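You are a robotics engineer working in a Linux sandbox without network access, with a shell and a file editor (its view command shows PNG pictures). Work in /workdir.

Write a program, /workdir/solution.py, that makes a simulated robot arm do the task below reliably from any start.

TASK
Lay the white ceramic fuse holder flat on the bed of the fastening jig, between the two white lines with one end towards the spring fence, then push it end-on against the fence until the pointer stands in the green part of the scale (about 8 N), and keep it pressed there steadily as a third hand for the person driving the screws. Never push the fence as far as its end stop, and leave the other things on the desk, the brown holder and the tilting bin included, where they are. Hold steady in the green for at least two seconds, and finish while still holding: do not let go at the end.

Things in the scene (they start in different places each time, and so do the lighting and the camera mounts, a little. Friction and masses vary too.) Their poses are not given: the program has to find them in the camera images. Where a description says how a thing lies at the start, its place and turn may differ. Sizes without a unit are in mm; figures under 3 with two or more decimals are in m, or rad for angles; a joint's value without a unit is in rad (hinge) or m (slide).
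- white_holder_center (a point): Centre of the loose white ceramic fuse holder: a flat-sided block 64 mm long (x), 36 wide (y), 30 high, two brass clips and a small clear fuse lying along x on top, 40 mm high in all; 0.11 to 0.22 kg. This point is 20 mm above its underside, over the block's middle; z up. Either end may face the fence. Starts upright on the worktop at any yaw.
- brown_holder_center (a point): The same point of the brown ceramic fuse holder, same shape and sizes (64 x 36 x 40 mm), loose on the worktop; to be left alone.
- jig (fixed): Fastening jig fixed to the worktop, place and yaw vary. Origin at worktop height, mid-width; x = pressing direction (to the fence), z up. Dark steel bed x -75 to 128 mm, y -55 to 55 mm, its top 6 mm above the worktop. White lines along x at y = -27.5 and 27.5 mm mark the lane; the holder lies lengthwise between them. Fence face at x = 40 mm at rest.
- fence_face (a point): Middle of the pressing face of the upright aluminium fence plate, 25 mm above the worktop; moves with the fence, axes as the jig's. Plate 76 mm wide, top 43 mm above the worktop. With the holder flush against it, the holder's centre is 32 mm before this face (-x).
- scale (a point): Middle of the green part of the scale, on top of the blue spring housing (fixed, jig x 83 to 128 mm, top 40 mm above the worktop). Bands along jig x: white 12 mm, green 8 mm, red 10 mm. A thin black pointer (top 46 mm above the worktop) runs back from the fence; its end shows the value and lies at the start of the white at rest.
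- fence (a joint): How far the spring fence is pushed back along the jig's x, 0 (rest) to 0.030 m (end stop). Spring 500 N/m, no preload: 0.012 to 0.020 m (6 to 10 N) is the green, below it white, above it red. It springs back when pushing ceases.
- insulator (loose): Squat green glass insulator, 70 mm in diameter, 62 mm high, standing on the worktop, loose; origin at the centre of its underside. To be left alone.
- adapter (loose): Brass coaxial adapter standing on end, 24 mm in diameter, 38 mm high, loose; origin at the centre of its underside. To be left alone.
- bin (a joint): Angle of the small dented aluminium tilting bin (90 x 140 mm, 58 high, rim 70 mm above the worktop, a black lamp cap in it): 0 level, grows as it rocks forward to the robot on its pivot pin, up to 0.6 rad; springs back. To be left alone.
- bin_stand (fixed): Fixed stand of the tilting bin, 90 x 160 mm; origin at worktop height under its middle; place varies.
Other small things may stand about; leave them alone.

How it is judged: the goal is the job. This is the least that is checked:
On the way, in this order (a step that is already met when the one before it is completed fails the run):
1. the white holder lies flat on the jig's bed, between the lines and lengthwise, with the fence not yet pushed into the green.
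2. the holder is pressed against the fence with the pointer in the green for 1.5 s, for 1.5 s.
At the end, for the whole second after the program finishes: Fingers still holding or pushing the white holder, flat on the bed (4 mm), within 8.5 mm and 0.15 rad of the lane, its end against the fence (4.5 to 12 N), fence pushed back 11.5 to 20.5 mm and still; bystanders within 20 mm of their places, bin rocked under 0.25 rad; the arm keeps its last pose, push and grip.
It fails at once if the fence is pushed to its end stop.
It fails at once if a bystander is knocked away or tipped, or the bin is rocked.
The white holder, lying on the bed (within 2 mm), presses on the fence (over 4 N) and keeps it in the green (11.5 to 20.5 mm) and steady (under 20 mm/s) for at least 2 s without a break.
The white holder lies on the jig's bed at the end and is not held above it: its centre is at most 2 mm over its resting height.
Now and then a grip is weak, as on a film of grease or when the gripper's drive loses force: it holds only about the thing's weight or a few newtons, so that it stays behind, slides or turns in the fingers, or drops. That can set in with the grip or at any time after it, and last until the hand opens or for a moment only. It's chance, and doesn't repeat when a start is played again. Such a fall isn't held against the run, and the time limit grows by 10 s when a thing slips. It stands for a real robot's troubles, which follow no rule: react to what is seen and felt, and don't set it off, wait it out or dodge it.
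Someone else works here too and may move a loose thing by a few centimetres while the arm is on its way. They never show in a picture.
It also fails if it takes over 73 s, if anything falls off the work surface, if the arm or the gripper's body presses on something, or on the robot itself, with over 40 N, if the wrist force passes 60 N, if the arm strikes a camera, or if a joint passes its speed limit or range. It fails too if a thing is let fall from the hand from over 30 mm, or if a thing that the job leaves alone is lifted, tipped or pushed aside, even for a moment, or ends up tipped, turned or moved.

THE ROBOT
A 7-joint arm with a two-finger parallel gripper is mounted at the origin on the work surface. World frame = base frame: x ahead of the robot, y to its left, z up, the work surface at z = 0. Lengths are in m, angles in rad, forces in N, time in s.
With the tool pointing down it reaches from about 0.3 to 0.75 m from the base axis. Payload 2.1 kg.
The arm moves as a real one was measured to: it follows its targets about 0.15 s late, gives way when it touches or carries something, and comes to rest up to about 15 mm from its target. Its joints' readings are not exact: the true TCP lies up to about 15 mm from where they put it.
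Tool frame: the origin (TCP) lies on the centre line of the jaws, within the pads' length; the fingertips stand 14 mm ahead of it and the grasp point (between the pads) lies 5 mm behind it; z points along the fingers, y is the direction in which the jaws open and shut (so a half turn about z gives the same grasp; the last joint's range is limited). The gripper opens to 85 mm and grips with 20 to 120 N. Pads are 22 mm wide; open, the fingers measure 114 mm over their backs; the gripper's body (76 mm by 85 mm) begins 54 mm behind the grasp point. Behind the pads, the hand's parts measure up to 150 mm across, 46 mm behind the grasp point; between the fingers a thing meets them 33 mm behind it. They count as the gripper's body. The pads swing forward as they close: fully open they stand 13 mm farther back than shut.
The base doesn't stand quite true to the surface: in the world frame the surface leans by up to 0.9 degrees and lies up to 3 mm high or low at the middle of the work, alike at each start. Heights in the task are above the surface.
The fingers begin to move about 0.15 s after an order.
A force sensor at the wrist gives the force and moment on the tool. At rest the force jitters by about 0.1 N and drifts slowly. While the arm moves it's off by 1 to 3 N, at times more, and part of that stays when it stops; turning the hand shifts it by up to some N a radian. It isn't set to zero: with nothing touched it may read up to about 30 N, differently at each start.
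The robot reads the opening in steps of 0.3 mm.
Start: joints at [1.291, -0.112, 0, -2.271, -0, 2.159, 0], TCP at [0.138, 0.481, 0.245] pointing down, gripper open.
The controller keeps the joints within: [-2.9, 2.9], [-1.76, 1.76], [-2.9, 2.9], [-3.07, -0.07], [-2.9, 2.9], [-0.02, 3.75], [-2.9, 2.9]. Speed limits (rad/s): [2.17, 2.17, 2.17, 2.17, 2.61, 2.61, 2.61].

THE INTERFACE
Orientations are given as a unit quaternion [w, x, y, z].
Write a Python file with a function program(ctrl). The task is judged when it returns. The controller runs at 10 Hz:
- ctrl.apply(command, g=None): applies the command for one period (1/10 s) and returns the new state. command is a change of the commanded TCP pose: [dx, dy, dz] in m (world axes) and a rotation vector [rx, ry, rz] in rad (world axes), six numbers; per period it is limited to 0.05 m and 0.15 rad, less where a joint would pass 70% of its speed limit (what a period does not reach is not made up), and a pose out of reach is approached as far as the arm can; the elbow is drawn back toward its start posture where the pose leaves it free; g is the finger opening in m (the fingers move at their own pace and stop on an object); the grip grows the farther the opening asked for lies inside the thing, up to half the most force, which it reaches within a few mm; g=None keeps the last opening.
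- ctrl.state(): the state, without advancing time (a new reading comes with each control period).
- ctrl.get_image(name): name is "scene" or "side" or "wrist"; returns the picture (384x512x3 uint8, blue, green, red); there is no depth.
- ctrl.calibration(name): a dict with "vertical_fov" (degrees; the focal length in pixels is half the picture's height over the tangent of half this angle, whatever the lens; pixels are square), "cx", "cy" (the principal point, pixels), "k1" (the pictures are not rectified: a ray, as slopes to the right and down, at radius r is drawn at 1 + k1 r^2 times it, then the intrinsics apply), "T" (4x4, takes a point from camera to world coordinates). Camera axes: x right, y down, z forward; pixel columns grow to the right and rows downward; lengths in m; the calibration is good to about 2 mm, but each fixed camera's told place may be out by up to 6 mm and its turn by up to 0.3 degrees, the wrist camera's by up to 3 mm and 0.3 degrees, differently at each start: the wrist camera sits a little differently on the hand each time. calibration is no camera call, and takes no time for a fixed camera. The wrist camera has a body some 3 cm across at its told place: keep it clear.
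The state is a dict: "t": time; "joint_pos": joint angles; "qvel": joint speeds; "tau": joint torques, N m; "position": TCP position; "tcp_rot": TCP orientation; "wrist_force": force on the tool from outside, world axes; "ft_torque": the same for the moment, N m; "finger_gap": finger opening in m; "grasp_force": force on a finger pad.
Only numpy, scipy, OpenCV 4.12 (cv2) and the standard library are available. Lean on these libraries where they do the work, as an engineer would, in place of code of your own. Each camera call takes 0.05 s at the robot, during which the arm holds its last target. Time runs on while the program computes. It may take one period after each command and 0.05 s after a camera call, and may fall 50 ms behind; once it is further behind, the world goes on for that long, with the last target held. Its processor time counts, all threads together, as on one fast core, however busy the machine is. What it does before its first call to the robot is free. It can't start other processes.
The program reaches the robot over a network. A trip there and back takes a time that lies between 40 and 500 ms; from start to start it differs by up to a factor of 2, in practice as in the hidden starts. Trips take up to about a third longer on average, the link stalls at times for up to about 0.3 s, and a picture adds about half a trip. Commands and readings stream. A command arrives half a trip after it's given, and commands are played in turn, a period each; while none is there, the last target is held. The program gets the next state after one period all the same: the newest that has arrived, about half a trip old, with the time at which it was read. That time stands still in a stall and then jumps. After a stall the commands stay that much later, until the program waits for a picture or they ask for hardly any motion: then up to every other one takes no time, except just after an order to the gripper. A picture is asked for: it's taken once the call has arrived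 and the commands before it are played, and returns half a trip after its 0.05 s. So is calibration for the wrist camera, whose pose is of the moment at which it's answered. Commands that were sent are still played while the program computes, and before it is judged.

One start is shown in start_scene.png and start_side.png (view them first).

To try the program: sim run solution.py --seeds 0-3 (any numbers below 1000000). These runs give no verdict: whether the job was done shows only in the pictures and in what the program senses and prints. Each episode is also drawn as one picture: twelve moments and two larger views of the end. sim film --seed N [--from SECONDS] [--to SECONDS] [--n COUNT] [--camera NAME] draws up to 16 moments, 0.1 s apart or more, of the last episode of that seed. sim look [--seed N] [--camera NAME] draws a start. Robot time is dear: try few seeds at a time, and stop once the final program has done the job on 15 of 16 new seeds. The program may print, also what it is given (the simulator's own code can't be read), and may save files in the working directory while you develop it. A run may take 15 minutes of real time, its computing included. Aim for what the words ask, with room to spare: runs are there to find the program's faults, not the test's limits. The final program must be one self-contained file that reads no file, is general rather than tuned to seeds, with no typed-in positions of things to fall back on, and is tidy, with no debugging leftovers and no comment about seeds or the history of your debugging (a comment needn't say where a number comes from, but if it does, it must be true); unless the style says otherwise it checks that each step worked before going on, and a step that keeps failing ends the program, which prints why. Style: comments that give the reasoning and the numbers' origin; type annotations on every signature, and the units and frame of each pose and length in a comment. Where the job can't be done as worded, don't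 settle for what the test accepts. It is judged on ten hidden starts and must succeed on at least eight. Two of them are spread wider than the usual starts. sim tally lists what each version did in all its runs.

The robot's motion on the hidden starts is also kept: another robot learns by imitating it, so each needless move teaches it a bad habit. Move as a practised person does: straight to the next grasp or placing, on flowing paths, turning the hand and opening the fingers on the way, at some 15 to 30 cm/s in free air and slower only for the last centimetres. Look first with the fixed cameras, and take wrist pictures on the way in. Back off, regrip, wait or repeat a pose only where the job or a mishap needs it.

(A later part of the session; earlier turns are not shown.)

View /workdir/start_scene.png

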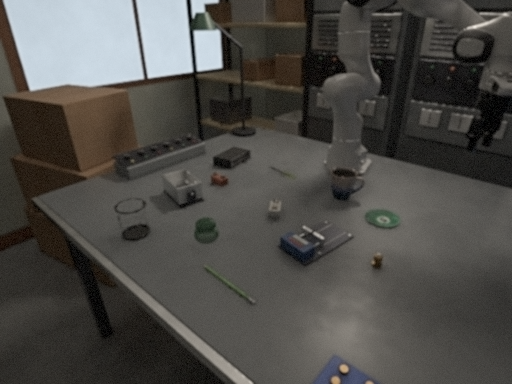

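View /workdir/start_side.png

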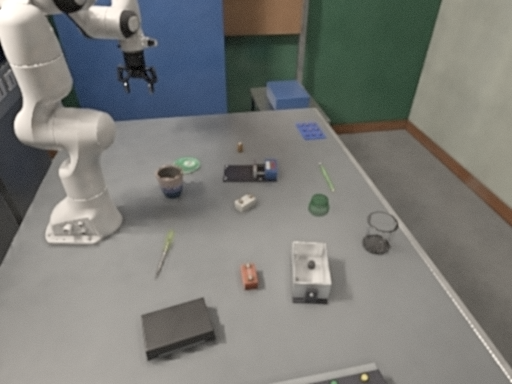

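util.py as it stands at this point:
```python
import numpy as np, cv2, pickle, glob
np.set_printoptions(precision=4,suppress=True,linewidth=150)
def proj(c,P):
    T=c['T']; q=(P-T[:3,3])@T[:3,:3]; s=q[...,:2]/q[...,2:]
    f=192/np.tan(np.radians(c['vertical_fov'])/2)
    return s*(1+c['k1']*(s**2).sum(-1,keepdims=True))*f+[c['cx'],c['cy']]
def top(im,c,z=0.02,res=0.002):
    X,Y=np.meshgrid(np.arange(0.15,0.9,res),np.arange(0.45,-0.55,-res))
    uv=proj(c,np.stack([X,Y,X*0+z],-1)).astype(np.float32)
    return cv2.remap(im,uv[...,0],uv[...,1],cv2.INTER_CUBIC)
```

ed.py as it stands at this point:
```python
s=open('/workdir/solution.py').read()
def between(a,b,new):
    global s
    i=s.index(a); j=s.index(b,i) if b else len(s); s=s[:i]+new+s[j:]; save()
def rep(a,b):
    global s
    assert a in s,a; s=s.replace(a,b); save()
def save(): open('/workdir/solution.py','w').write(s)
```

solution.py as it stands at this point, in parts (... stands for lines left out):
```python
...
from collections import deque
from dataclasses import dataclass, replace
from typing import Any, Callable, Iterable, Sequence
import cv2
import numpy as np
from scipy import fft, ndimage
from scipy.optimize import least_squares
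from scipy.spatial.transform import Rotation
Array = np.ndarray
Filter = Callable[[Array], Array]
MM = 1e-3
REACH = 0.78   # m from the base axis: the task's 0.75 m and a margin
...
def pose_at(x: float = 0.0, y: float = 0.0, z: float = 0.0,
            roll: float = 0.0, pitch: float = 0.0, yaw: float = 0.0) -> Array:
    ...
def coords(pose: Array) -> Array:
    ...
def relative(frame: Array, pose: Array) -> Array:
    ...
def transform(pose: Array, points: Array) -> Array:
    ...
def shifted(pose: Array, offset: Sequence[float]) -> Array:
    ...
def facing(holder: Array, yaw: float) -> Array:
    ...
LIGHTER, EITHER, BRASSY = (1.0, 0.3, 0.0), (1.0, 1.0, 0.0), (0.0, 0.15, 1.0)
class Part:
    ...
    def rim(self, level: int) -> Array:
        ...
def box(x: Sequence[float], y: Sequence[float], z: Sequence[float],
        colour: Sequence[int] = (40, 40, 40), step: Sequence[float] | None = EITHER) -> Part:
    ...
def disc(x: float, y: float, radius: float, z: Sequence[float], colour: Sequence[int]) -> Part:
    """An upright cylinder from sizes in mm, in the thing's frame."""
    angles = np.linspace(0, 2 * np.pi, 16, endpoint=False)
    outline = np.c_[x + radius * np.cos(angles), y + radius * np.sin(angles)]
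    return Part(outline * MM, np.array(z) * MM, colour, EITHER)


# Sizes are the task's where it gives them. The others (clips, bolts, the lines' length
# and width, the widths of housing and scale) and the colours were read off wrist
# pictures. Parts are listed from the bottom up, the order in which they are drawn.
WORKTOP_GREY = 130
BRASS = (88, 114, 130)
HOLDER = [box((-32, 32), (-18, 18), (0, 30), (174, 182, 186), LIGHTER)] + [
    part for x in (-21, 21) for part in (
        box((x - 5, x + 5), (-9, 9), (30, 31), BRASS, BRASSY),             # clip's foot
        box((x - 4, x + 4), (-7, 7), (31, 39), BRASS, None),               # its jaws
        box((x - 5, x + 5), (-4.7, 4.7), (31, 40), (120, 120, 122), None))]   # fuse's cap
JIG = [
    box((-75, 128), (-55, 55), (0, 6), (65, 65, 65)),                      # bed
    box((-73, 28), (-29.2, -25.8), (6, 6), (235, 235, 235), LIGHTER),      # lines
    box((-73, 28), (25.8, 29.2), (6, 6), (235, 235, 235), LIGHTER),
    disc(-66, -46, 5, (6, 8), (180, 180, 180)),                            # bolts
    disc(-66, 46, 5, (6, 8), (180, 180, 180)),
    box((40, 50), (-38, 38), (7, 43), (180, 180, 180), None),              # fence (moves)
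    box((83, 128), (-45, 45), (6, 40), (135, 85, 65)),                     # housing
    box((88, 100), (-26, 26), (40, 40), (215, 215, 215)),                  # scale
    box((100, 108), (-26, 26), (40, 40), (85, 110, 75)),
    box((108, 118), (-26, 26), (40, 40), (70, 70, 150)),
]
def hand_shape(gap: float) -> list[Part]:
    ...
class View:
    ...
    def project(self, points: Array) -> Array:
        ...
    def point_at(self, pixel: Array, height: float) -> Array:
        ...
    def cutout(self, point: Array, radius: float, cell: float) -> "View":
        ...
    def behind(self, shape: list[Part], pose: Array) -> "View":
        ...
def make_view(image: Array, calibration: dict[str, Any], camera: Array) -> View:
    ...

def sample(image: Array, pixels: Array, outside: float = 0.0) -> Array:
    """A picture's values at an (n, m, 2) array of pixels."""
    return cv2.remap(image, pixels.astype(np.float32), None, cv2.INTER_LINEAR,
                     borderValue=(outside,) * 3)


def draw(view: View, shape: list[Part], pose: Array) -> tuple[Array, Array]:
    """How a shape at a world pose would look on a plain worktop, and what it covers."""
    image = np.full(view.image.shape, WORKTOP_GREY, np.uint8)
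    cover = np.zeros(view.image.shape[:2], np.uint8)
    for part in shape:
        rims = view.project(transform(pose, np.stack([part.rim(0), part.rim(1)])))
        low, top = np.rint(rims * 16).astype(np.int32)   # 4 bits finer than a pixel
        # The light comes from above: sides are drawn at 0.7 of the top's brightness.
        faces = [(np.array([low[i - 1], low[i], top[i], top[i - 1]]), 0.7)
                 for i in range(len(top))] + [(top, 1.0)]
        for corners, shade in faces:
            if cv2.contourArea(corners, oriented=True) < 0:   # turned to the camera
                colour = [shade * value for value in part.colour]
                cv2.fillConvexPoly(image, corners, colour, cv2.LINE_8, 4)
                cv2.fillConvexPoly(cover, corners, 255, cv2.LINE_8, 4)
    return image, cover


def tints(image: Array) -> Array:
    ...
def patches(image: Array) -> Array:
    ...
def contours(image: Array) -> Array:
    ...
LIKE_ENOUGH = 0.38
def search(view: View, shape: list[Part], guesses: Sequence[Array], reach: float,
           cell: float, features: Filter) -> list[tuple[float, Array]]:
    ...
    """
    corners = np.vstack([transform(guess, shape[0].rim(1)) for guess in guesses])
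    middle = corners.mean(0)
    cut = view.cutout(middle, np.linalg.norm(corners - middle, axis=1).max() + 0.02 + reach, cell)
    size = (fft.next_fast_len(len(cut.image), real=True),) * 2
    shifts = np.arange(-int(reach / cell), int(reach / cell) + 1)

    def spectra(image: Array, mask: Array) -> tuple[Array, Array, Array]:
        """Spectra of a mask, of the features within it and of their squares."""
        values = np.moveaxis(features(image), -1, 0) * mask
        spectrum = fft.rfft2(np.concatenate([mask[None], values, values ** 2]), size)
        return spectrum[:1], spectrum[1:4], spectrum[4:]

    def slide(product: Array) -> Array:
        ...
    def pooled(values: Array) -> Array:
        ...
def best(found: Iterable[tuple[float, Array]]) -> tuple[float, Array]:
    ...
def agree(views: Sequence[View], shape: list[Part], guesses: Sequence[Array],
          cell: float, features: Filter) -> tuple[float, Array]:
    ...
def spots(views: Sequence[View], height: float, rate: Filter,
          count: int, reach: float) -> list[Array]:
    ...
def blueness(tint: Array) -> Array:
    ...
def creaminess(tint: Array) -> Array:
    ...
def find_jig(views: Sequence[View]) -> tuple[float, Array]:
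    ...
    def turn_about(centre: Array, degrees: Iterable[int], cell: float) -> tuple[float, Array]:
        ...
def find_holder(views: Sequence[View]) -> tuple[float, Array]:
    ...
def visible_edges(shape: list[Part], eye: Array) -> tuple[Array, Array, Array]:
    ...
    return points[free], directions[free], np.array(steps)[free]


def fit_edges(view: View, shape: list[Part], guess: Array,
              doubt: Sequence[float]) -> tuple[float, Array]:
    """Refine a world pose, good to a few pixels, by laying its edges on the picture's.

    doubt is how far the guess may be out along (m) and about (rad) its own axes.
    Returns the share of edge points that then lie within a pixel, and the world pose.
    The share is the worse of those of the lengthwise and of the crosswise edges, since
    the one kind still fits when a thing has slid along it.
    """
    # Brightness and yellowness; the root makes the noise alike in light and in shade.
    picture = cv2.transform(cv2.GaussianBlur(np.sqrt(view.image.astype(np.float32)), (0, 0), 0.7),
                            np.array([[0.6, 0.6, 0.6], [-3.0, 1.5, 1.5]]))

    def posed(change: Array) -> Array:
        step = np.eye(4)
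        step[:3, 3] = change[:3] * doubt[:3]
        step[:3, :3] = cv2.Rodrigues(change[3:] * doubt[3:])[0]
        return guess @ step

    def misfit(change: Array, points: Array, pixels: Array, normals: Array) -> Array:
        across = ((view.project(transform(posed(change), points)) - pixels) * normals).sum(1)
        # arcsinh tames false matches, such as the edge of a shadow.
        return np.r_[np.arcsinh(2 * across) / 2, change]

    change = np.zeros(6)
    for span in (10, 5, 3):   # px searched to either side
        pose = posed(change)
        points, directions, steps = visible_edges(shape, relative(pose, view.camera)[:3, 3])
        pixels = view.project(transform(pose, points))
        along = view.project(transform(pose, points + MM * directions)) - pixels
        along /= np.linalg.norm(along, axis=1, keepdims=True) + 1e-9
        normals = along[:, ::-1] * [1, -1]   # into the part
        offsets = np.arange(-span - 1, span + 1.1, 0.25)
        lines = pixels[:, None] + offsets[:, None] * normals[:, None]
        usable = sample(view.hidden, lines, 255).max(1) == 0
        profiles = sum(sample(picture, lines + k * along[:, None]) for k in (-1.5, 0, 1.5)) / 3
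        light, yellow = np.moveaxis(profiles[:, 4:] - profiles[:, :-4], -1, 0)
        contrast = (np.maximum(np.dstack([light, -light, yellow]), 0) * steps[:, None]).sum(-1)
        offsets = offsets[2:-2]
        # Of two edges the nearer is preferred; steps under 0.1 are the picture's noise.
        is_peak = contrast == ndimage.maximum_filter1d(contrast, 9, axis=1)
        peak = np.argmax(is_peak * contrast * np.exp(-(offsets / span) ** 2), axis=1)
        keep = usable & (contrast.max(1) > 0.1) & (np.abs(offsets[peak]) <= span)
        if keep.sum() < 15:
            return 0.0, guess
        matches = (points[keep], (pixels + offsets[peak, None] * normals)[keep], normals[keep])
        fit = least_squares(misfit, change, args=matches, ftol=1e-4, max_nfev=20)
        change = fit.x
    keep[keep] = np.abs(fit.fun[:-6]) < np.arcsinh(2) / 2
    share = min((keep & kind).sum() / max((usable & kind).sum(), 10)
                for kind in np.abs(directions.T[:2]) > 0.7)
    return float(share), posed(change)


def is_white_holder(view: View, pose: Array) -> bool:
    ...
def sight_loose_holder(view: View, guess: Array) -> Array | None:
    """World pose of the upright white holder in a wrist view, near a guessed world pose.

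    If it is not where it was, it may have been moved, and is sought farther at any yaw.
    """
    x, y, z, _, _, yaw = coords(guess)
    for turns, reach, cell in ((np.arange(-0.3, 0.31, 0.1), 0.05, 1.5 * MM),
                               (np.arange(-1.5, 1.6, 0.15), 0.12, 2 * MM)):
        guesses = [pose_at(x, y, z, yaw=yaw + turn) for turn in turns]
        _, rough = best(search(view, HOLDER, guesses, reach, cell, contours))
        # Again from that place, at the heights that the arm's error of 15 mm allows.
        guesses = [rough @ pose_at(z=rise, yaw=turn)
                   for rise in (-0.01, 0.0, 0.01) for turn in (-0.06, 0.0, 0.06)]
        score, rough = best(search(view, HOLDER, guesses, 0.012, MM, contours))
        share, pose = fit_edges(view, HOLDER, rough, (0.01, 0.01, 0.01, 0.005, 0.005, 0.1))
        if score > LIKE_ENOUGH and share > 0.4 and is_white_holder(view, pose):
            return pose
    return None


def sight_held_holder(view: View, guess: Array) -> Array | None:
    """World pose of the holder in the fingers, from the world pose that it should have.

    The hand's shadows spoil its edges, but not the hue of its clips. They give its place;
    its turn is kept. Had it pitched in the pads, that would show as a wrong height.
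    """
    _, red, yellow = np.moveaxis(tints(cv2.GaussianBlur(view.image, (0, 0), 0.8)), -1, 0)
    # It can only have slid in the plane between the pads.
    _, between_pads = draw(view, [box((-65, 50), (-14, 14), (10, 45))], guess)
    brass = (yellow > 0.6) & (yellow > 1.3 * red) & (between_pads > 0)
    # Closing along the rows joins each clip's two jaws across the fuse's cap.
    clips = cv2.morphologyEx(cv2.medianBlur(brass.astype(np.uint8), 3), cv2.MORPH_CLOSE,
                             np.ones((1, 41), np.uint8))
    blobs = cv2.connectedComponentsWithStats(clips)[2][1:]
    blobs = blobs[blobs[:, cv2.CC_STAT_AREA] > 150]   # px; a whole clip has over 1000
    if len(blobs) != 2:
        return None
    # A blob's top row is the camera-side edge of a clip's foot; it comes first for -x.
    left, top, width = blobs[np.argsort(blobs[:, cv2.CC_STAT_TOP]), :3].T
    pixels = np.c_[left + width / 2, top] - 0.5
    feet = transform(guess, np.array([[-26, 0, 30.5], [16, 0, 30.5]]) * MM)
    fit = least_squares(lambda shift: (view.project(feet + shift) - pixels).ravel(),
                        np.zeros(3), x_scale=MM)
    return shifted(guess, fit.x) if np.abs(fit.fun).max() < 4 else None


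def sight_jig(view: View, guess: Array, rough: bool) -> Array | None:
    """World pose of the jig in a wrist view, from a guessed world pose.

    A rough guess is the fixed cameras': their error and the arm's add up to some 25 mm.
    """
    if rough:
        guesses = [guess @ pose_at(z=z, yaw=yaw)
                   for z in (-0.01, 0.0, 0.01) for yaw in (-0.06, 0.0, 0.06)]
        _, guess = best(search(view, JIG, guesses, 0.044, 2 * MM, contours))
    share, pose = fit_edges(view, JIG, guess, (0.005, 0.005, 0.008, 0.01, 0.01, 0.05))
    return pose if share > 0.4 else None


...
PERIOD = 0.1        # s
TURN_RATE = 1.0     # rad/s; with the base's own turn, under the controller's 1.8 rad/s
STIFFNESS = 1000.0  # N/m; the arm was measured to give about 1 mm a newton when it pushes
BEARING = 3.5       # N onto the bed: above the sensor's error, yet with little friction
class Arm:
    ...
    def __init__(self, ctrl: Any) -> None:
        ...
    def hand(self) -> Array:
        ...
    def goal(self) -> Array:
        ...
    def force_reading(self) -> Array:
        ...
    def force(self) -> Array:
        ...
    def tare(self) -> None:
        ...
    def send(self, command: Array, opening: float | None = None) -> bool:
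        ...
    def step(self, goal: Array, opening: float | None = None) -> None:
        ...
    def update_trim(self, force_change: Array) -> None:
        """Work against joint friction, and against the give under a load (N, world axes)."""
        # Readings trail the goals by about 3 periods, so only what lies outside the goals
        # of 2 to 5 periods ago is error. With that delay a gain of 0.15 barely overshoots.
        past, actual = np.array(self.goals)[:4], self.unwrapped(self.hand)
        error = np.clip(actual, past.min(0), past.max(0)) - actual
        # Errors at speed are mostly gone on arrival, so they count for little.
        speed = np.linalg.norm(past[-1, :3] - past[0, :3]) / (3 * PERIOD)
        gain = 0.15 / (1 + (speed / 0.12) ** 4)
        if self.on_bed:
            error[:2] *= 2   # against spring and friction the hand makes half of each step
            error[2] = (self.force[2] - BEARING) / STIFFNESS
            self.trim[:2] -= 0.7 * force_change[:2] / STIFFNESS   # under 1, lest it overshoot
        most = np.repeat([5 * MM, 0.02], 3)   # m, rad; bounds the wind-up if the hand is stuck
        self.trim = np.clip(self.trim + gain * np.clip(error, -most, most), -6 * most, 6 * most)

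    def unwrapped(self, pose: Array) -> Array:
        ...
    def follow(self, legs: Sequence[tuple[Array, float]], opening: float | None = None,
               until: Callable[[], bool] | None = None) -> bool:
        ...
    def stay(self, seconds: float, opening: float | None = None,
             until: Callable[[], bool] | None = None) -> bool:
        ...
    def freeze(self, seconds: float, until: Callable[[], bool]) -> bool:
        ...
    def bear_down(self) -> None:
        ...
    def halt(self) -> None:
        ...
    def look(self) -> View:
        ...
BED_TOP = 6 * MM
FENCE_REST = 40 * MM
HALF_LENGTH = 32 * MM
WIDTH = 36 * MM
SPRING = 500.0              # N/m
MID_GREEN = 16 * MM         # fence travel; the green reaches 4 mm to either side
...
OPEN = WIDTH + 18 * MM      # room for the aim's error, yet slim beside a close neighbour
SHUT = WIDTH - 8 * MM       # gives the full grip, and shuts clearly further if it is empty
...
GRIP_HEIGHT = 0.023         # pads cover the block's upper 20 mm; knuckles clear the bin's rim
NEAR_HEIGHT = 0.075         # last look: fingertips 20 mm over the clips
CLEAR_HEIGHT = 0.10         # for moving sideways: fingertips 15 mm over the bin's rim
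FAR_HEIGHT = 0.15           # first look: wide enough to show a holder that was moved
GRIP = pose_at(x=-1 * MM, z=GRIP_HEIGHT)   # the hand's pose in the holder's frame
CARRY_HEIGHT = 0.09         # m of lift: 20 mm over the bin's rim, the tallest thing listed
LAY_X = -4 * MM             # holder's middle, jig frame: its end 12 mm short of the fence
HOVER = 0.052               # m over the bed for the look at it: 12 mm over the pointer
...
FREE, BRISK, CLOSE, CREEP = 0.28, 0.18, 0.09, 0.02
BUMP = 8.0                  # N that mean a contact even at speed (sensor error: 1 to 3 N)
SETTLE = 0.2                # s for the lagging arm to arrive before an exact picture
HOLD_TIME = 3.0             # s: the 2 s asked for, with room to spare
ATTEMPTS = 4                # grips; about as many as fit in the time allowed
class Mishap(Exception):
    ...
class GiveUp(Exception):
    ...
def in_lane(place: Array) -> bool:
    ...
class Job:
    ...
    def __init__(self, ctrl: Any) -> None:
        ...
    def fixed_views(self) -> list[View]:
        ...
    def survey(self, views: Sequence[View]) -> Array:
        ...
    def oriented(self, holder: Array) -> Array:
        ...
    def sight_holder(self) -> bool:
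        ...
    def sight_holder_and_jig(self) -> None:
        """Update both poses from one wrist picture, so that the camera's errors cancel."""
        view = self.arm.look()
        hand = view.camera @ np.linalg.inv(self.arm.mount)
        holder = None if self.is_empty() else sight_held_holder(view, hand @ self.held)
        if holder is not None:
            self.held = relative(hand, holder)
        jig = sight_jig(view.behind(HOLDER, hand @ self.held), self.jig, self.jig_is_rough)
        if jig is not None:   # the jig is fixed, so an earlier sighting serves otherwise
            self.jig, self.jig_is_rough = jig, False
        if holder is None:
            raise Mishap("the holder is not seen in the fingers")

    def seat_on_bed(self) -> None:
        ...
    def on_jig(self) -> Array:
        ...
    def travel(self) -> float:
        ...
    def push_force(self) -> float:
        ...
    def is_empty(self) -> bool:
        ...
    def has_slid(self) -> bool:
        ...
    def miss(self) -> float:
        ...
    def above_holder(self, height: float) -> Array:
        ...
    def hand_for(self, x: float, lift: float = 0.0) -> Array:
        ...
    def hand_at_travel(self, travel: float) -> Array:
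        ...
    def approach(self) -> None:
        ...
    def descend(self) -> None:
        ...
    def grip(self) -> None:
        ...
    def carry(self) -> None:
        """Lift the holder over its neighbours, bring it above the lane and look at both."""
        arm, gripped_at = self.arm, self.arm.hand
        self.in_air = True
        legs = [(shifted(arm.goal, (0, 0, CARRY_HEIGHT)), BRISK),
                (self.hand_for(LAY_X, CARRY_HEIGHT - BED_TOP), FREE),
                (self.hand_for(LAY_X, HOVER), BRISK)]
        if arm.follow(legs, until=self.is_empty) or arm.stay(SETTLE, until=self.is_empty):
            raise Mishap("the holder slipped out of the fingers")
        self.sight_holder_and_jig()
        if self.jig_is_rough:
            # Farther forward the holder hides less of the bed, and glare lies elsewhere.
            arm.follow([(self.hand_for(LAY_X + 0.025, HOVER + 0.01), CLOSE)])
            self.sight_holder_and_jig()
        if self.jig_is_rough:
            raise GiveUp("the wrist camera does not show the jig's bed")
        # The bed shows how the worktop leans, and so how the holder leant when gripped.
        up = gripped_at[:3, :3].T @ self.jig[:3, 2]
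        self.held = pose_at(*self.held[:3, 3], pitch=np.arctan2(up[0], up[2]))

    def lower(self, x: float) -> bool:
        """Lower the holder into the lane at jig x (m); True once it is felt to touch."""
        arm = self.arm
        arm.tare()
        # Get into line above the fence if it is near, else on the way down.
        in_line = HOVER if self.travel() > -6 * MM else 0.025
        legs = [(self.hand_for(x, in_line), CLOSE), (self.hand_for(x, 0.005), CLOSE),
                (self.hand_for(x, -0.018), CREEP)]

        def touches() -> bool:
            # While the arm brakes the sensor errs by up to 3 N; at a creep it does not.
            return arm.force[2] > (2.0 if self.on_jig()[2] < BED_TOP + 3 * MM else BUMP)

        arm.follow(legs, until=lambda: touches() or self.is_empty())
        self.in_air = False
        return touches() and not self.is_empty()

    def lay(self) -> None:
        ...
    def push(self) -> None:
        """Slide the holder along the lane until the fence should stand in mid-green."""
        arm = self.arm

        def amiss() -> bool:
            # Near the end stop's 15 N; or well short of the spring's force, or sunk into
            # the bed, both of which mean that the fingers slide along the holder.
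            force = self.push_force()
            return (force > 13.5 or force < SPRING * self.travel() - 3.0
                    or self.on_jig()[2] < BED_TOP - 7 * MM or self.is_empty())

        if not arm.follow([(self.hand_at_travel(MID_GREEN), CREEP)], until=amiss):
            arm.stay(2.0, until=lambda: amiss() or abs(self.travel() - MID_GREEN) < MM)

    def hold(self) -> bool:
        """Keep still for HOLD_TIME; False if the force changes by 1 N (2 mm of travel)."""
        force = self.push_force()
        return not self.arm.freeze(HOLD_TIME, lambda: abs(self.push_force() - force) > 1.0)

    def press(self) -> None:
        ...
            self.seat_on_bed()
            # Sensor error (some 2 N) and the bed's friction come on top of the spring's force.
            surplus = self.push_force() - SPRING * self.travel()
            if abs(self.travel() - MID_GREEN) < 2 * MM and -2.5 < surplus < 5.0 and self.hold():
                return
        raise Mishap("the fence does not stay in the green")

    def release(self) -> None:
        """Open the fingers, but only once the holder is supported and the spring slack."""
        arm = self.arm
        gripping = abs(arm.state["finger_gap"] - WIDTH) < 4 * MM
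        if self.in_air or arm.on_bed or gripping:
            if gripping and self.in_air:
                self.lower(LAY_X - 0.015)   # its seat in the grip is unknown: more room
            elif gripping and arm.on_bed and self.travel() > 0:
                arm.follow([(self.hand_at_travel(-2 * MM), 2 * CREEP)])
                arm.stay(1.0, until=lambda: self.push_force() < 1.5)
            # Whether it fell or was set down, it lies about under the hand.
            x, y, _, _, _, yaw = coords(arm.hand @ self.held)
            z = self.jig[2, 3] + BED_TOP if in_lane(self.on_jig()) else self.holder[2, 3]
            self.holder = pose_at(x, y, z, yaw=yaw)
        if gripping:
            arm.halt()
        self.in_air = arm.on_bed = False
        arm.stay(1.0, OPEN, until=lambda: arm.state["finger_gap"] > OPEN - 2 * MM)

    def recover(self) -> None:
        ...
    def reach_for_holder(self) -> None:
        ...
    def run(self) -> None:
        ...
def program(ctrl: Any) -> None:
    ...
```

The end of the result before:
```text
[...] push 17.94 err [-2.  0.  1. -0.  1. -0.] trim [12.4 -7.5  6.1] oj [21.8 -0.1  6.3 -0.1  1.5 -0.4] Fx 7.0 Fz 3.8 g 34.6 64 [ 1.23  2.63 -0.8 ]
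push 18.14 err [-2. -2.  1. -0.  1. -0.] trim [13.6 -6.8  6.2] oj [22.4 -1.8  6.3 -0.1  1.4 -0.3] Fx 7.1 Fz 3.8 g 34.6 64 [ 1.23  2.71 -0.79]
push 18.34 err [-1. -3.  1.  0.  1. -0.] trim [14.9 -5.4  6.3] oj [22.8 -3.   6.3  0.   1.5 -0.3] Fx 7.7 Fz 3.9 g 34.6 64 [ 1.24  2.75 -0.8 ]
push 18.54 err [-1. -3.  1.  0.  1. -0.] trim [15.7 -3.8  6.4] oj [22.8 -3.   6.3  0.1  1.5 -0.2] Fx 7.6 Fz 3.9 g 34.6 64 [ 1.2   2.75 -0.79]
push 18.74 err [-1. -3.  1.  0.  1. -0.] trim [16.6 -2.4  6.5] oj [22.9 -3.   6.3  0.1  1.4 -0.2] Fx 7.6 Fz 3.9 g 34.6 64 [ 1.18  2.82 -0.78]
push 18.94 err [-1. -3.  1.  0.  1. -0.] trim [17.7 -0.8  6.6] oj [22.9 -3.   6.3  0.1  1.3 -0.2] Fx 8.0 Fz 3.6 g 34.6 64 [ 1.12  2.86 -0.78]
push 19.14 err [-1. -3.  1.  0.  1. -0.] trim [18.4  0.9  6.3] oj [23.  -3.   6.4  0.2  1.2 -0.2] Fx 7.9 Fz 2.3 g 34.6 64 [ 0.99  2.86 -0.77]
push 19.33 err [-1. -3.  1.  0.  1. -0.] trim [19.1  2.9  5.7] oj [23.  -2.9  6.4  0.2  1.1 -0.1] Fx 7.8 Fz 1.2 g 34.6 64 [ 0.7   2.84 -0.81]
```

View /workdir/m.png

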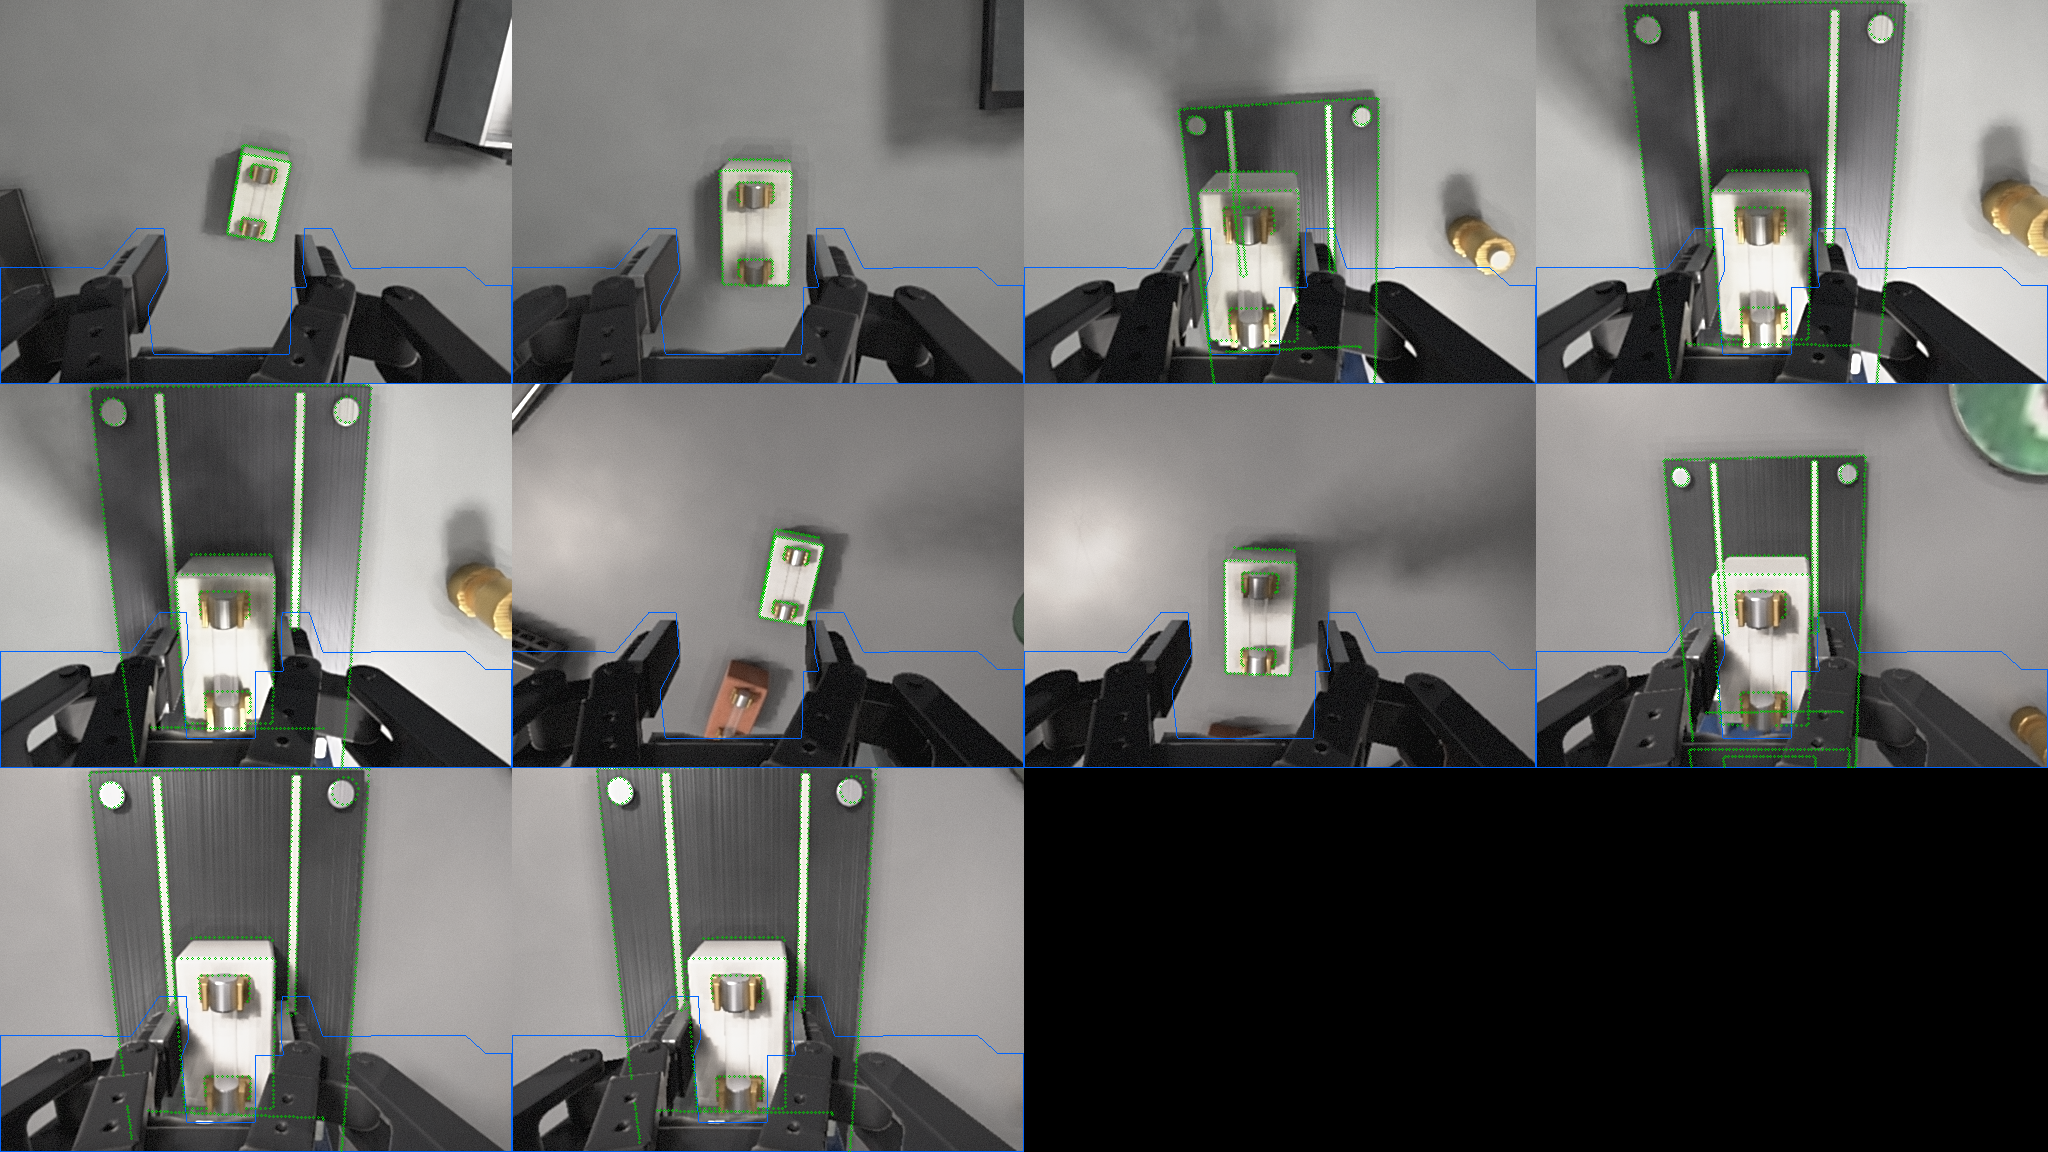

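```bash
cd /workdir; export OPENBLAS_NUM_THREADS=1; cat > t8.py <<'E'
from solution import *
from util import *
from multiprocessing import Pool
C=[]
for fn in sorted(glob.glob('data/run_*')):
    c=[(View(**v),r) for n,v,a,r in pickle.load(open(fn,'rb'))['calls'] if n=='sight_jig' and r is not None]
    if len(c)>1: C.append(c[:2])
base=dict(w=1.7,e=-73,r=5,h=8,bx=-66,by=46,i=0,d=.004)
def ev(ch):
    p={**base,**ch};i=p['i']
    J=[box((-75+i,128),(-55+i,55-i),(0,6))]+[box((p['e'],28),(s*27.5-p['w'],s*27.5+p['w']),(6,6),step=LIGHTER) for s in(-1,1)]+[disc(p['bx'],s*p['by'],p['r'],(6,p['h']),(0,0,0)) for s in(-1,1)]+JIG[5:]
    o=[]
    for pair in C:
        q=[]
        for v,r in pair:
            x=coords(r);x[3:5]=0;s,P=fit_edges(v,J,pose_at(*x),(.005,.005,.008,p['d'],p['d'],.05));q.append(np.r_[s,coords(P)*1e3])
        o.append(q)
    o=np.array(o);d=o[:,1,1:]-o[:,0,1:]
    return f"{ch} share {o[:,:,0].mean(0).round(3)} min {o[:,:,0].min():.2f} diff {d.mean(0).round(1)} sd {d.std(0).round(1)} tilt {o[:,0,4:6].mean(0).round(0)} {o[:,0,4:6].std(0).round(0)}"
import sys
print('\n'.join(Pool(4).map(ev,eval(sys.argv[1]))))
E
python3 t8.py "[{},{'w':1.5},{'w':1.9},{'h':9},{'h':10},{'h':7},{'r':5.3},{'bx':-65},{'by':45},{'i':.3},{'i':-.3},{'d':.002},{'d':.01}]"
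```

```text
{} share [0.716 0.664] min 0.44 diff [-0.8 -0.4 -0.9  2.4 -4.7  0.5] sd [0.4 0.9 0.9 2.9 1.2 2.8] tilt [ 1. -1.] [3. 1.]
{'w': 1.5} share [0.72  0.659] min 0.48 diff [-0.8 -0.4 -1.   3.2 -5.2  0.6] sd [0.4 0.9 0.9 2.7 1.3 2.9] tilt [ 1. -1.] [2. 2.]
{'w': 1.9} share [0.717 0.66 ] min 0.44 diff [-0.8 -0.4 -0.9  2.4 -5.5  0.6] sd [0.4 0.9 0.9 2.8 1.2 2.6] tilt [ 1. -1.] [3. 2.]
{'h': 9} share [0.737 0.601] min 0.35 diff [-0.7 -0.4 -0.9  2.1 -4.3  0.6] sd [0.5 0.9 0.9 3.  1.1 3. ] tilt [ 1. -1.] [3. 1.]
{'h': 10} share [0.757 0.524] min 0.21 diff [-0.7 -0.4 -0.8  2.  -3.7  1. ] sd [0.5 0.9 0.9 2.9 1.3 3.2] tilt [ 1. -1.] [3. 2.]
{'h': 7} share [0.693 0.777] min 0.51 diff [-0.9 -0.4 -0.9  2.6 -5.   0.3] sd [0.4 0.9 0.9 2.9 1.2 2.6] tilt [ 1. -1.] [3. 1.]
{'r': 5.3} share [0.715 0.634] min 0.39 diff [-0.8 -0.4 -0.9  2.3 -4.8  0.5] sd [0.4 0.9 0.9 2.8 1.1 2.9] tilt [ 1. -1.] [3. 1.]
{'bx': -65} share [0.816 0.608] min 0.47 diff [-1.2 -0.3 -0.8  2.6 -4.7  1.2] sd [0.6 0.8 0.9 3.3 1.1 3.3] tilt [ 1. -2.] [3. 1.]
{'by': 45} share [0.702 0.785] min 0.52 diff [-0.8 -0.4 -1.   2.4 -3.5 -0.1] sd [0.4 0.9 0.9 2.5 1.5 2.3] tilt [ 1. -0.] [3. 1.]
{'i': 0.3} share [0.681 0.585] min 0.44 diff [-0.5 -0.5 -1.2  3.3 -5.8  0.4] sd [0.5 1.  0.9 3.1 1.1 2.5] tilt [ 2. -2.] [2. 1.]
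{'i': -0.3} share [0.754 0.733] min 0.56 diff [-1.  -0.4 -0.6  1.5 -3.3  1.2] sd [0.4 0.9 1.  2.9 2.1 3.2] tilt [ 0. -1.] [3. 2.]
{'d': 0.002} share [0.709 0.689] min 0.48 diff [-0.8 -0.4 -1.   0.6 -1.6  0.6] sd [0.4 0.9 0.9 0.9 0.3 2.8] tilt [ 0. -0.] [1. 0.]
{'d': 0.01} share [0.723 0.661] min 0.45 diff [-0.9 -0.4 -0.7 10.4 -9.8  0.4] sd [ 0.4  0.9  1.3 17.1  5.6  2.7] tilt [ 4. -6.] [11.  7.]
```

```bash
cd /workdir; export OPENBLAS_NUM_THREADS=1; python3 t8.py "[dict(bx=-65,by=45,h=h,i=i,d=d,w=1.5) for h in (8,9,10) for i in (0,-.3) for d in (.005,.02)]"
```

```text
{'bx': -65, 'by': 45, 'h': 8, 'i': 0, 'd': 0.005, 'w': 1.5} share [0.817 0.798] min 0.66 diff [-1.3 -0.3 -1.   3.7 -4.2  1.4] sd [0.6 0.8 0.9 3.7 2.6 2.6] tilt [ 2. -1.] [3. 2.]
{'bx': -65, 'by': 45, 'h': 8, 'i': 0, 'd': 0.02, 'w': 1.5} share [0.842 0.711] min 0.35 diff [ -1.2  -0.3  -1.1   9.  -10.3   1.7] sd [ 0.6  0.8  1.  11.6  8.7  3.1] tilt [11. -5.] [25. 11.]
{'bx': -65, 'by': 45, 'h': 8, 'i': -0.3, 'd': 0.005, 'w': 1.5} share [0.787 0.717] min 0.50 diff [-1.5 -0.3 -0.7  3.2 -2.8  1.5] sd [0.7 0.8 1.1 5.5 2.9 3. ] tilt [1. 0.] [4. 2.]
{'bx': -65, 'by': 45, 'h': 8, 'i': -0.3, 'd': 0.02, 'w': 1.5} share [0.831 0.689] min 0.50 diff [-1.5 -0.3 -0.9  4.9 -9.6  1.9] sd [ 0.7  0.8  0.9 13.8 11.   3.5] tilt [10. -0.] [31. 11.]
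{'bx': -65, 'by': 45, 'h': 9, 'i': 0, 'd': 0.005, 'w': 1.5} share [0.828 0.794] min 0.61 diff [-1.1 -0.3 -1.   4.7 -6.   1.1] sd [0.6 0.8 0.9 4.  1.7 2.4] tilt [ 2. -2.] [3. 2.]
{'bx': -65, 'by': 45, 'h': 9, 'i': 0, 'd': 0.02, 'w': 1.5} share [0.847 0.774] min 0.47 diff [-1.2 -0.3 -1.  10.2 -8.8  1.7] sd [ 0.6  0.8  1.  13.4  7.4  3.1] tilt [10. -9.] [24. 10.]
{'bx': -65, 'by': 45, 'h': 9, 'i': -0.3, 'd': 0.005, 'w': 1.5} share [0.808 0.742] min 0.59 diff [-1.4 -0.3 -0.7  3.9 -3.8  1. ] sd [0.6 0.8 1.  4.7 2.8 2.8] tilt [ 1. -1.] [4. 2.]
{'bx': -65, 'by': 45, 'h': 9, 'i': -0.3, 'd': 0.02, 'w': 1.5} share [0.831 0.703] min 0.41 diff [ -1.5  -0.3  -0.9   7.3 -10.1   1.5] sd [ 0.6  0.8  0.9 11.9  8.4  3.3] tilt [10. -3.] [31. 10.]
{'bx': -65, 'by': 45, 'h': 10, 'i': 0, 'd': 0.005, 'w': 1.5} share [0.82  0.788] min 0.70 diff [-1.  -0.4 -0.9  4.9 -6.6  1.1] sd [0.6 0.9 0.9 4.  2.1 2.6] tilt [ 2. -3.] [3. 2.]
{'bx': -65, 'by': 45, 'h': 10, 'i': 0, 'd': 0.02, 'w': 1.5} share [0.826 0.787] min 0.41 diff [-1.  -0.3 -1.1  9.5 -6.4  1.7] sd [ 0.5  0.9  1.  12.3  6.6  3.1] tilt [ 11. -13.] [24.  9.]
{'bx': -65, 'by': 45, 'h': 10, 'i': -0.3, 'd': 0.005, 'w': 1.5} share [0.807 0.73 ] min 0.57 diff [-1.3 -0.3 -0.7  4.6 -5.   0.9] sd [0.6 0.8 1.  4.6 2.3 3. ] tilt [ 1. -2.] [4. 2.]
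{'bx': -65, 'by': 45, 'h': 10, 'i': -0.3, 'd': 0.02, 'w': 1.5} share [0.818 0.738] min 0.59 diff [-1.4 -0.4 -1.   8.4 -8.3  1.3] sd [ 0.6  0.8  0.9 11.9  7.5  3.5] tilt [10. -8.] [31. 10.]
```

```bash
cd /workdir; export OPENBLAS_NUM_THREADS=1; python3 - <<'E'
from ed import *
rep("-66, -46, 5, (6, 8)","-65, -45, 5, (6, 9)"); rep("-66, 46, 5, (6, 8)","-65, 45, 5, (6, 9)")
rep("(-29.2, -25.8), (6, 6), (235, 235, 235), LIGHTER),","(-29, -26), (6, 6), (235, 235, 235), LIGHTER),    "); rep("(25.8, 29.2)","(26, 29)")
between("        # The bed shows how the worktop leans","\n    def lower","")
rep("arm, gripped_at = self.arm, self.arm.hand","arm = self.arm")
rep(", (0.01, 0.01, 0.01, 0.005, 0.005, 0.1))",")"); rep(", (0.005, 0.005, 0.008, 0.01, 0.01, 0.05))",")")
rep(''',
              doubt: Sequence[float]) -> tuple''',") -> tuple")
rep("    doubt is how far the guess may be out along (m) and about (rad) its own axes.\n","")
rep("    # Brightness and yellowness; the root","""    # How far the guess may be out along (m) and about (rad) its own axes. Its tilt is all
    # but kept: a picture's estimate of that scatters more than the worktop can lean.
    doubt = np.array([0.01, 0.01, 0.01, 0.002, 0.002, 0.1])
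    # Brightness and yellowness; the root""")
rep('''            error[:2] *= 2   # against spring and friction the hand makes half of each step
''','''            # Against the spring the hand makes only half of each step, so error counts
            # double along the lane; across it, it would mostly strain against friction.
            ahead = self.goal[:2, 0]
            error[:2] = 0.5 * error[:2] + 1.5 * (error[:2] @ ahead) * ahead
''')
rep('''            arm.stay(2.0, until=lambda: amiss() or abs(self.travel() - MID_GREEN) < MM)''','''            # The arm creeps on by about 1 mm after the command has stopped.
            arm.stay(2.0, until=lambda: amiss() or abs(self.travel() - MID_GREEN) < 1.7 * MM)''')
between("    def hold(self)","    def release",'''    def is_in_green(self) -> bool:
        """Whether a new picture puts the fence well inside the green, and the force agrees."""
        self.sight_holder_and_jig()
        if self.has_slid() or not in_lane(self.on_jig()):
            raise Mishap("the holder slid in the fingers as it was pushed")
        self.seat_on_bed()
        # The sensor's error (up to 3 N) and the bed's friction add to the spring's force.
        surplus = self.push_force() - SPRING * self.travel()
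        return abs(self.travel() - MID_GREEN) < 2.7 * MM and -3.0 < surplus < 5.0

    def hold(self) -> bool:
        """Keep still for HOLD_TIME; False if the fence is not in the green, or leaves it."""
        arm = self.arm
        end = arm.state["t"] + HOLD_TIME
        while self.is_in_green():
            if arm.state["t"] > end:
                return True
            # Look again in a second, or at once if the force falls off as in a slip.
            force = self.push_force()
            arm.freeze(1.0, until=lambda: self.push_force() < force - 2.0)
        return False

    def press(self) -> None:
        """Push the fence into the green and hold it there; push on after a small slip."""
        self.arm.bear_down()
        for _ in range(4):
            self.push()
            if self.hold():
                return
        raise Mishap("the fence does not stay in the green")

''')
E
cat > r.sh <<'E'
cat solution.py devtail.py $2 > dev.py; sim run dev.py --seeds $1 > out_$1.txt; grep -v -e 'sight_held' -e approach: -e descend: -e carry: -e drawn out_$1.txt | awk '/sight_holder_and_jig|sight_jig/{if(++k>4)next} /^seed|Attempt|hold:/{k=0} {print}' | sed 's/peaks (.*limit): //' | cut -c1-190
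E
bash r.sh 9-13
```

```text
seed 9: ran (19.92 s, 0.93 s of it while the program computed)
  {'wrist_N': 9.67, 'joint_speed': 0.47}; upsets: ['white_holder was moved 22 mm at 3.4 s']
  printed:
          sight_loose_holder [ 441.   -82.8   -0.2    0.2   -0.7 1653.2] s0.71 s0.72 e0.65 0.06s
          sight_loose_holder [ 440.   -81.9    1.3   -0.1   -0.2 1652.2] s0.65 s0.65 e0.63 0.06s
    7.1 grip: err [ 1.  1.  2. -8. -8. -3.] F [-0.2  0.2 -0.1] g 34.9 62 held [  0.   0. -25.   0.   7.   0.]
          sight_jig [505.2  91.8   5.2  -0.2   0.2 216.5] s0.35 e0.92 0.08s
    10.1 sight_holder_and_jig: err [-3. -3. -1.  9. 27. 21.] F [-0.5 -0.6 -1.9] g 34.6 67 held [ -0.   1. -26.   0.   7.   0.] onjig [-31.8 -10.   51.7   9.6  27.   -3.8] Fx 0.6
    11.6 lay: err [-1. -0.  8.  2.  1.  1.] F [-0.5 -0.5  4.1] g 34.6 68 onjig [-4.8 -0.1  6.8  1.7  0.6  0.5] Fx 0.6
    14.3 push: err [-1.  0.  1.  1. 11. -0.] F [-8.1 -2.5  4.7] g 34.6 68 onjig [22.5  0.6  7.5  1.3 11.4 -0.4] Fx 8.5
          sight_jig [504.9  92.4   5.2  -2.   -0.2 218.5] e0.76 0.04s
    14.6 sight_holder_and_jig: err [-0.  0.  1.  1. 11. -0.] F [-8.2 -2.6  4.4] g 34.6 68 held [ -0.   1. -26.   0.   7.  -0.] onjig [23.5 -0.2  7.5  2.7 10.9 -2.4] Fx 8.5
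    18.5 hold: err [-0.  0.  1.  0. 10. -0.] F [-8.6 -3.   4.2] g 34.6 68 onjig [24.  -0.2  6.   8.4 13.1 -0.4] Fx 9.0
    Holding: fence at 16.0 mm, pushing with 9.0 N.
    log 367468
seed 10: ran (18.87 s, 0.84 s of it while the program computed)
  {'wrist_N': 10.43, 'joint_speed': 0.26}
  printed:
          sight_loose_holder [ 434.1 -181.9   -2.2    0.    -1.  -884.4] s0.60 s0.65 e0.93 0.06s
          sight_loose_holder [ 432.2 -181.4    6.3    0.1   -1.8 -873.8] s0.63 s0.62 e0.70 0.07s
    7.7 grip: err [ 2.  0.  1.  7. -1. -5.] F [-0.4 -0.3  0.4] g 34.6 63 held [ -0.   0. -24.   0.   1.   0.]
          sight_jig [ 521.7   22.9    3.7   -0.1   -0.7 -287.3] s0.58 e0.75 0.08s
    10.1 sight_holder_and_jig: err [-3.  2. -2.  7. 12. -7.] F [-0.7 -0.1 -1.3] g 34.6 63 held [ -0.  -2. -28.  -0.   1.  -0.] onjig [-10.5  -4.5  54.2   6.8  12.8 -16.8] Fx 0.6
    11.7 lay: err [ 1.  0. 11.  2. -2.  9.] F [0.3 0.  2.4] g 34.6 64 onjig [-2.9  0.5  5.8  1.7 -2.2  9.5] Fx -0.3
    14.3 push: err [-1.  1.  1. -8. 11. -8.] F [-8.4  2.9  4.4] g 34.6 64 onjig [22.5  0.1  6.5 -7.9 10.9 -8. ] Fx 8.9
          sight_jig [ 520.4   23.5    1.2    0.7   -3.  -284.2] e0.81 0.04s
    14.7 sight_holder_and_jig: err [ 0.  0.  1. -5. 11. -5.] F [-8.9  3.3  4.4] g 34.6 64 held [ -0.  -2. -28.   0.   1.  -0.] onjig [25.1 -0.3  8.9 -5.9 13.3 -8.5] Fx 9.5
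    17.4 hold: err [ 0.  0.  1. -3. 12. -5.] F [-9.3  3.5  3.7] g 34.6 64 onjig [26.6 -0.6  6.  -5.5 17.7 -7.9] Fx 9.9
    Holding: fence at 18.6 mm, pushing with 9.9 N.
    log 371506
seed 11: ran (19.17 s, 0.92 s of it while the program computed)
  {'wrist_N': 9.61, 'joint_speed': 0.29}
  printed:
          sight_loose_holder [ 453.1 -151.9   -1.2   -0.3   -0.9 -214.8] s0.60 s0.66 e0.88 0.06s
          sight_loose_holder [ 451.9 -151.7   -0.2   -0.    -1.5 -210.6] s0.66 s0.64 e0.72 0.06s
    7.2 grip: err [ 0.  0.  1.  4. -4. -2.] F [-0.3  0.2  0.1] g 34.9 62 held [  1.   0. -24.   0.   4.   0.]
          sight_jig [ 617.2  126.7    4.8    1.4   -0.6 -382.5] s0.67 e0.90 0.09s
    9.9 sight_holder_and_jig: err [ 2.  2. -3. 23. -6. 20.] F [-0.2  0.2 -2.2] g 34.9 63 held [  0.  -0. -24.   0.   4.   0.] onjig [-6.3  3.4 49.9 21.6 -5.5  0.9] Fx 0.2
    11.4 lay: err [-2. -0.  9. -9. 15.  1.] F [-0.4 -0.   3. ] g 34.9 63 onjig [-6.5 -1.5  5.4 -9.4 15.1  1.1] Fx 0.4
    13.7 push: err [-1.  2.  0. -9. -2. -4.] F [-7.1  3.4  4.7] g 34.9 63 onjig [22.6  1.1  5.4 -9.  -2.4 -4.5] Fx 7.8
          sight_jig [ 616.   125.8    3.1    2.6   -2.1 -383.5] e0.81 0.04s
    14.0 sight_holder_and_jig: err [-0.  1.  0. -8. -1. -2.] F [-7.2  3.9  4.5] g 34.9 63 held [ -0.   0. -23.   0.   4.   0.] onjig [23.4  2.4  8.2 -9.6  0.3 -1.1] Fx 8.1
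    17.8 hold: err [ 0.  1. -0. -7.  0. -2.] F [-7.3  3.9  4.2] g 34.9 63 onjig [ 25.    2.3   6.  -10.4   5.3  -1.1] Fx 8.2
    Holding: fence at 17.0 mm, pushing with 8.2 N.
    log 361205
seed 12: ran (20.52 s, 0.91 s of it while the program computed)
  {'wrist_N': 12.32, 'joint_speed': 0.45}
  printed:
          sight_loose_holder [ 557.8 -201.3    2.3   -1.3   -0.8  735.6] s0.65 s0.65 e0.70 0.07s
          sight_loose_holder [ 560.1 -206.6    3.7    0.5   -1.3  737.4] s0.67 s0.63 e0.59 0.06s
    7.7 grip: err [ 2. -0.  3. -4. -2.  5.] F [-0.2 -0.2 -0.4] g 34.6 65 held [ -0.   0. -26.   0.   2.   0.]
          sight_jig [ 444.5  258.2    8.4    0.8   -0.3 -258. ] s0.57 e0.41 0.09s
    11.0 sight_holder_and_jig: err [-3. -4. -3. -7. 22. -1.] F [-0.4 -0.  -1.9] g 34.6 65 held [ -1.  -1. -23.   0.   2.   0.] onjig [-11.8 -13.5  52.5  -7.9  21.9  12.9] Fx 0.4
    12.4 lay: err [-0. -1.  9.  1. -1. -1.] F [-0.9 -0.3  5. ] g 34.6 65 onjig [-3.9 -1.1  8.   0.7 -1.4 -0.8] Fx 0.8
    15.2 push: err [-1.  1.  1. -5.  8. -3.] F [-11.6   2.1   3.9] g 34.6 65 onjig [22.7  0.2  8.6 -4.5  7.7 -3. ] Fx 11.7
          sight_jig None e0.33 0.05s
    15.4 sight_holder_and_jig: err [ 0.  0.  1. -3.  8. -2.] F [-11.8   2.3   3.8] g 34.6 65 held [ -0.  -1. -25.   0.   2.   0.] onjig [24.3  0.   7.3 -3.5  7.7 -1.8] Fx 12.0
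    19.1 hold: err [ 1. -0.  1. -0. 10. -2.] F [-12.    2.9   3.8] g 34.6 65 onjig [25.5 -0.1  6.  -0.3 10.2 -1.7] Fx 12.3
    Holding: fence at 17.5 mm, pushing with 12.3 N.
    log 337406
seed 13: ran (20.14 s, 0.91 s of it while the program computed)
  {'wrist_N': 9.25, 'joint_speed': 0.27}; upsets: ['white_holder was moved 32 mm at 3.5 s']
  printed:
          sight_loose_holder [ 519.3 -240.5   -1.    -1.    -0.9 -574.5] s0.65 s0.63 e0.68 0.07s
          sight_loose_holder [ 518.  -239.9    1.7    0.2   -1.1 -569.8] s0.65 s0.62 e0.57 0.06s
    7.5 grip: err [ 2. -0.  2.  7. -4.  6.] F [-0.2 -0.3  0.2] g 34.6 64 held [ -1.   0. -25.   0.   3.   0.]
          sight_jig [ 582.7   75.9    7.7   -0.1    0.4 -195.9] s0.34 e0.93 0.09s
    10.4 sight_holder_and_jig: err [-5.  0. -2.  5. 11. 13.] F [-0.7  0.2 -1.9] g 34.6 64 held [ -2.   1. -23.  -0.   3.   0.] onjig [-22.7   0.6  51.8   5.3  10.1  17. ] Fx 0.8
    12.1 lay: err [-1.  0. 11. -1. -4.  1.] F [-0.5 -0.1  4.8] g 34.6 65 onjig [-4.7  0.1  4.8 -0.6 -3.7  1.2] Fx 0.5
    14.7 push: err [ -1.   0.   1.  -7.   9. -11.] F [-8.2  1.6  4.1] g 34.6 64 onjig [ 22.6  -0.4   5.5  -7.3   8.9 -11.5] Fx 8.3
          sight_jig [ 581.8   75.7    5.4    1.1   -0.3 -196.7] e0.83 0.04s
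    15.0 sight_holder_and_jig: err [-0. -0.  1. -5.  9. -7.] F [-8.3  1.6  3.7] g 34.6 64 held [ -2.   1. -24.  -0.   3.   0.] onjig [24.7 -0.1  6.4 -6.   9.6 -6.5] Fx 8.5
    18.7 hold: err [-0. -0.  1. -0. 10. -7.] F [-8.7  1.8  3.7] g 34.6 64 onjig [24.9 -0.1  6.  -3.9 12.9 -4.8] Fx 8.9
    Holding: fence at 16.9 mm, pushing with 8.9 N.
    log 340923
5 run
```

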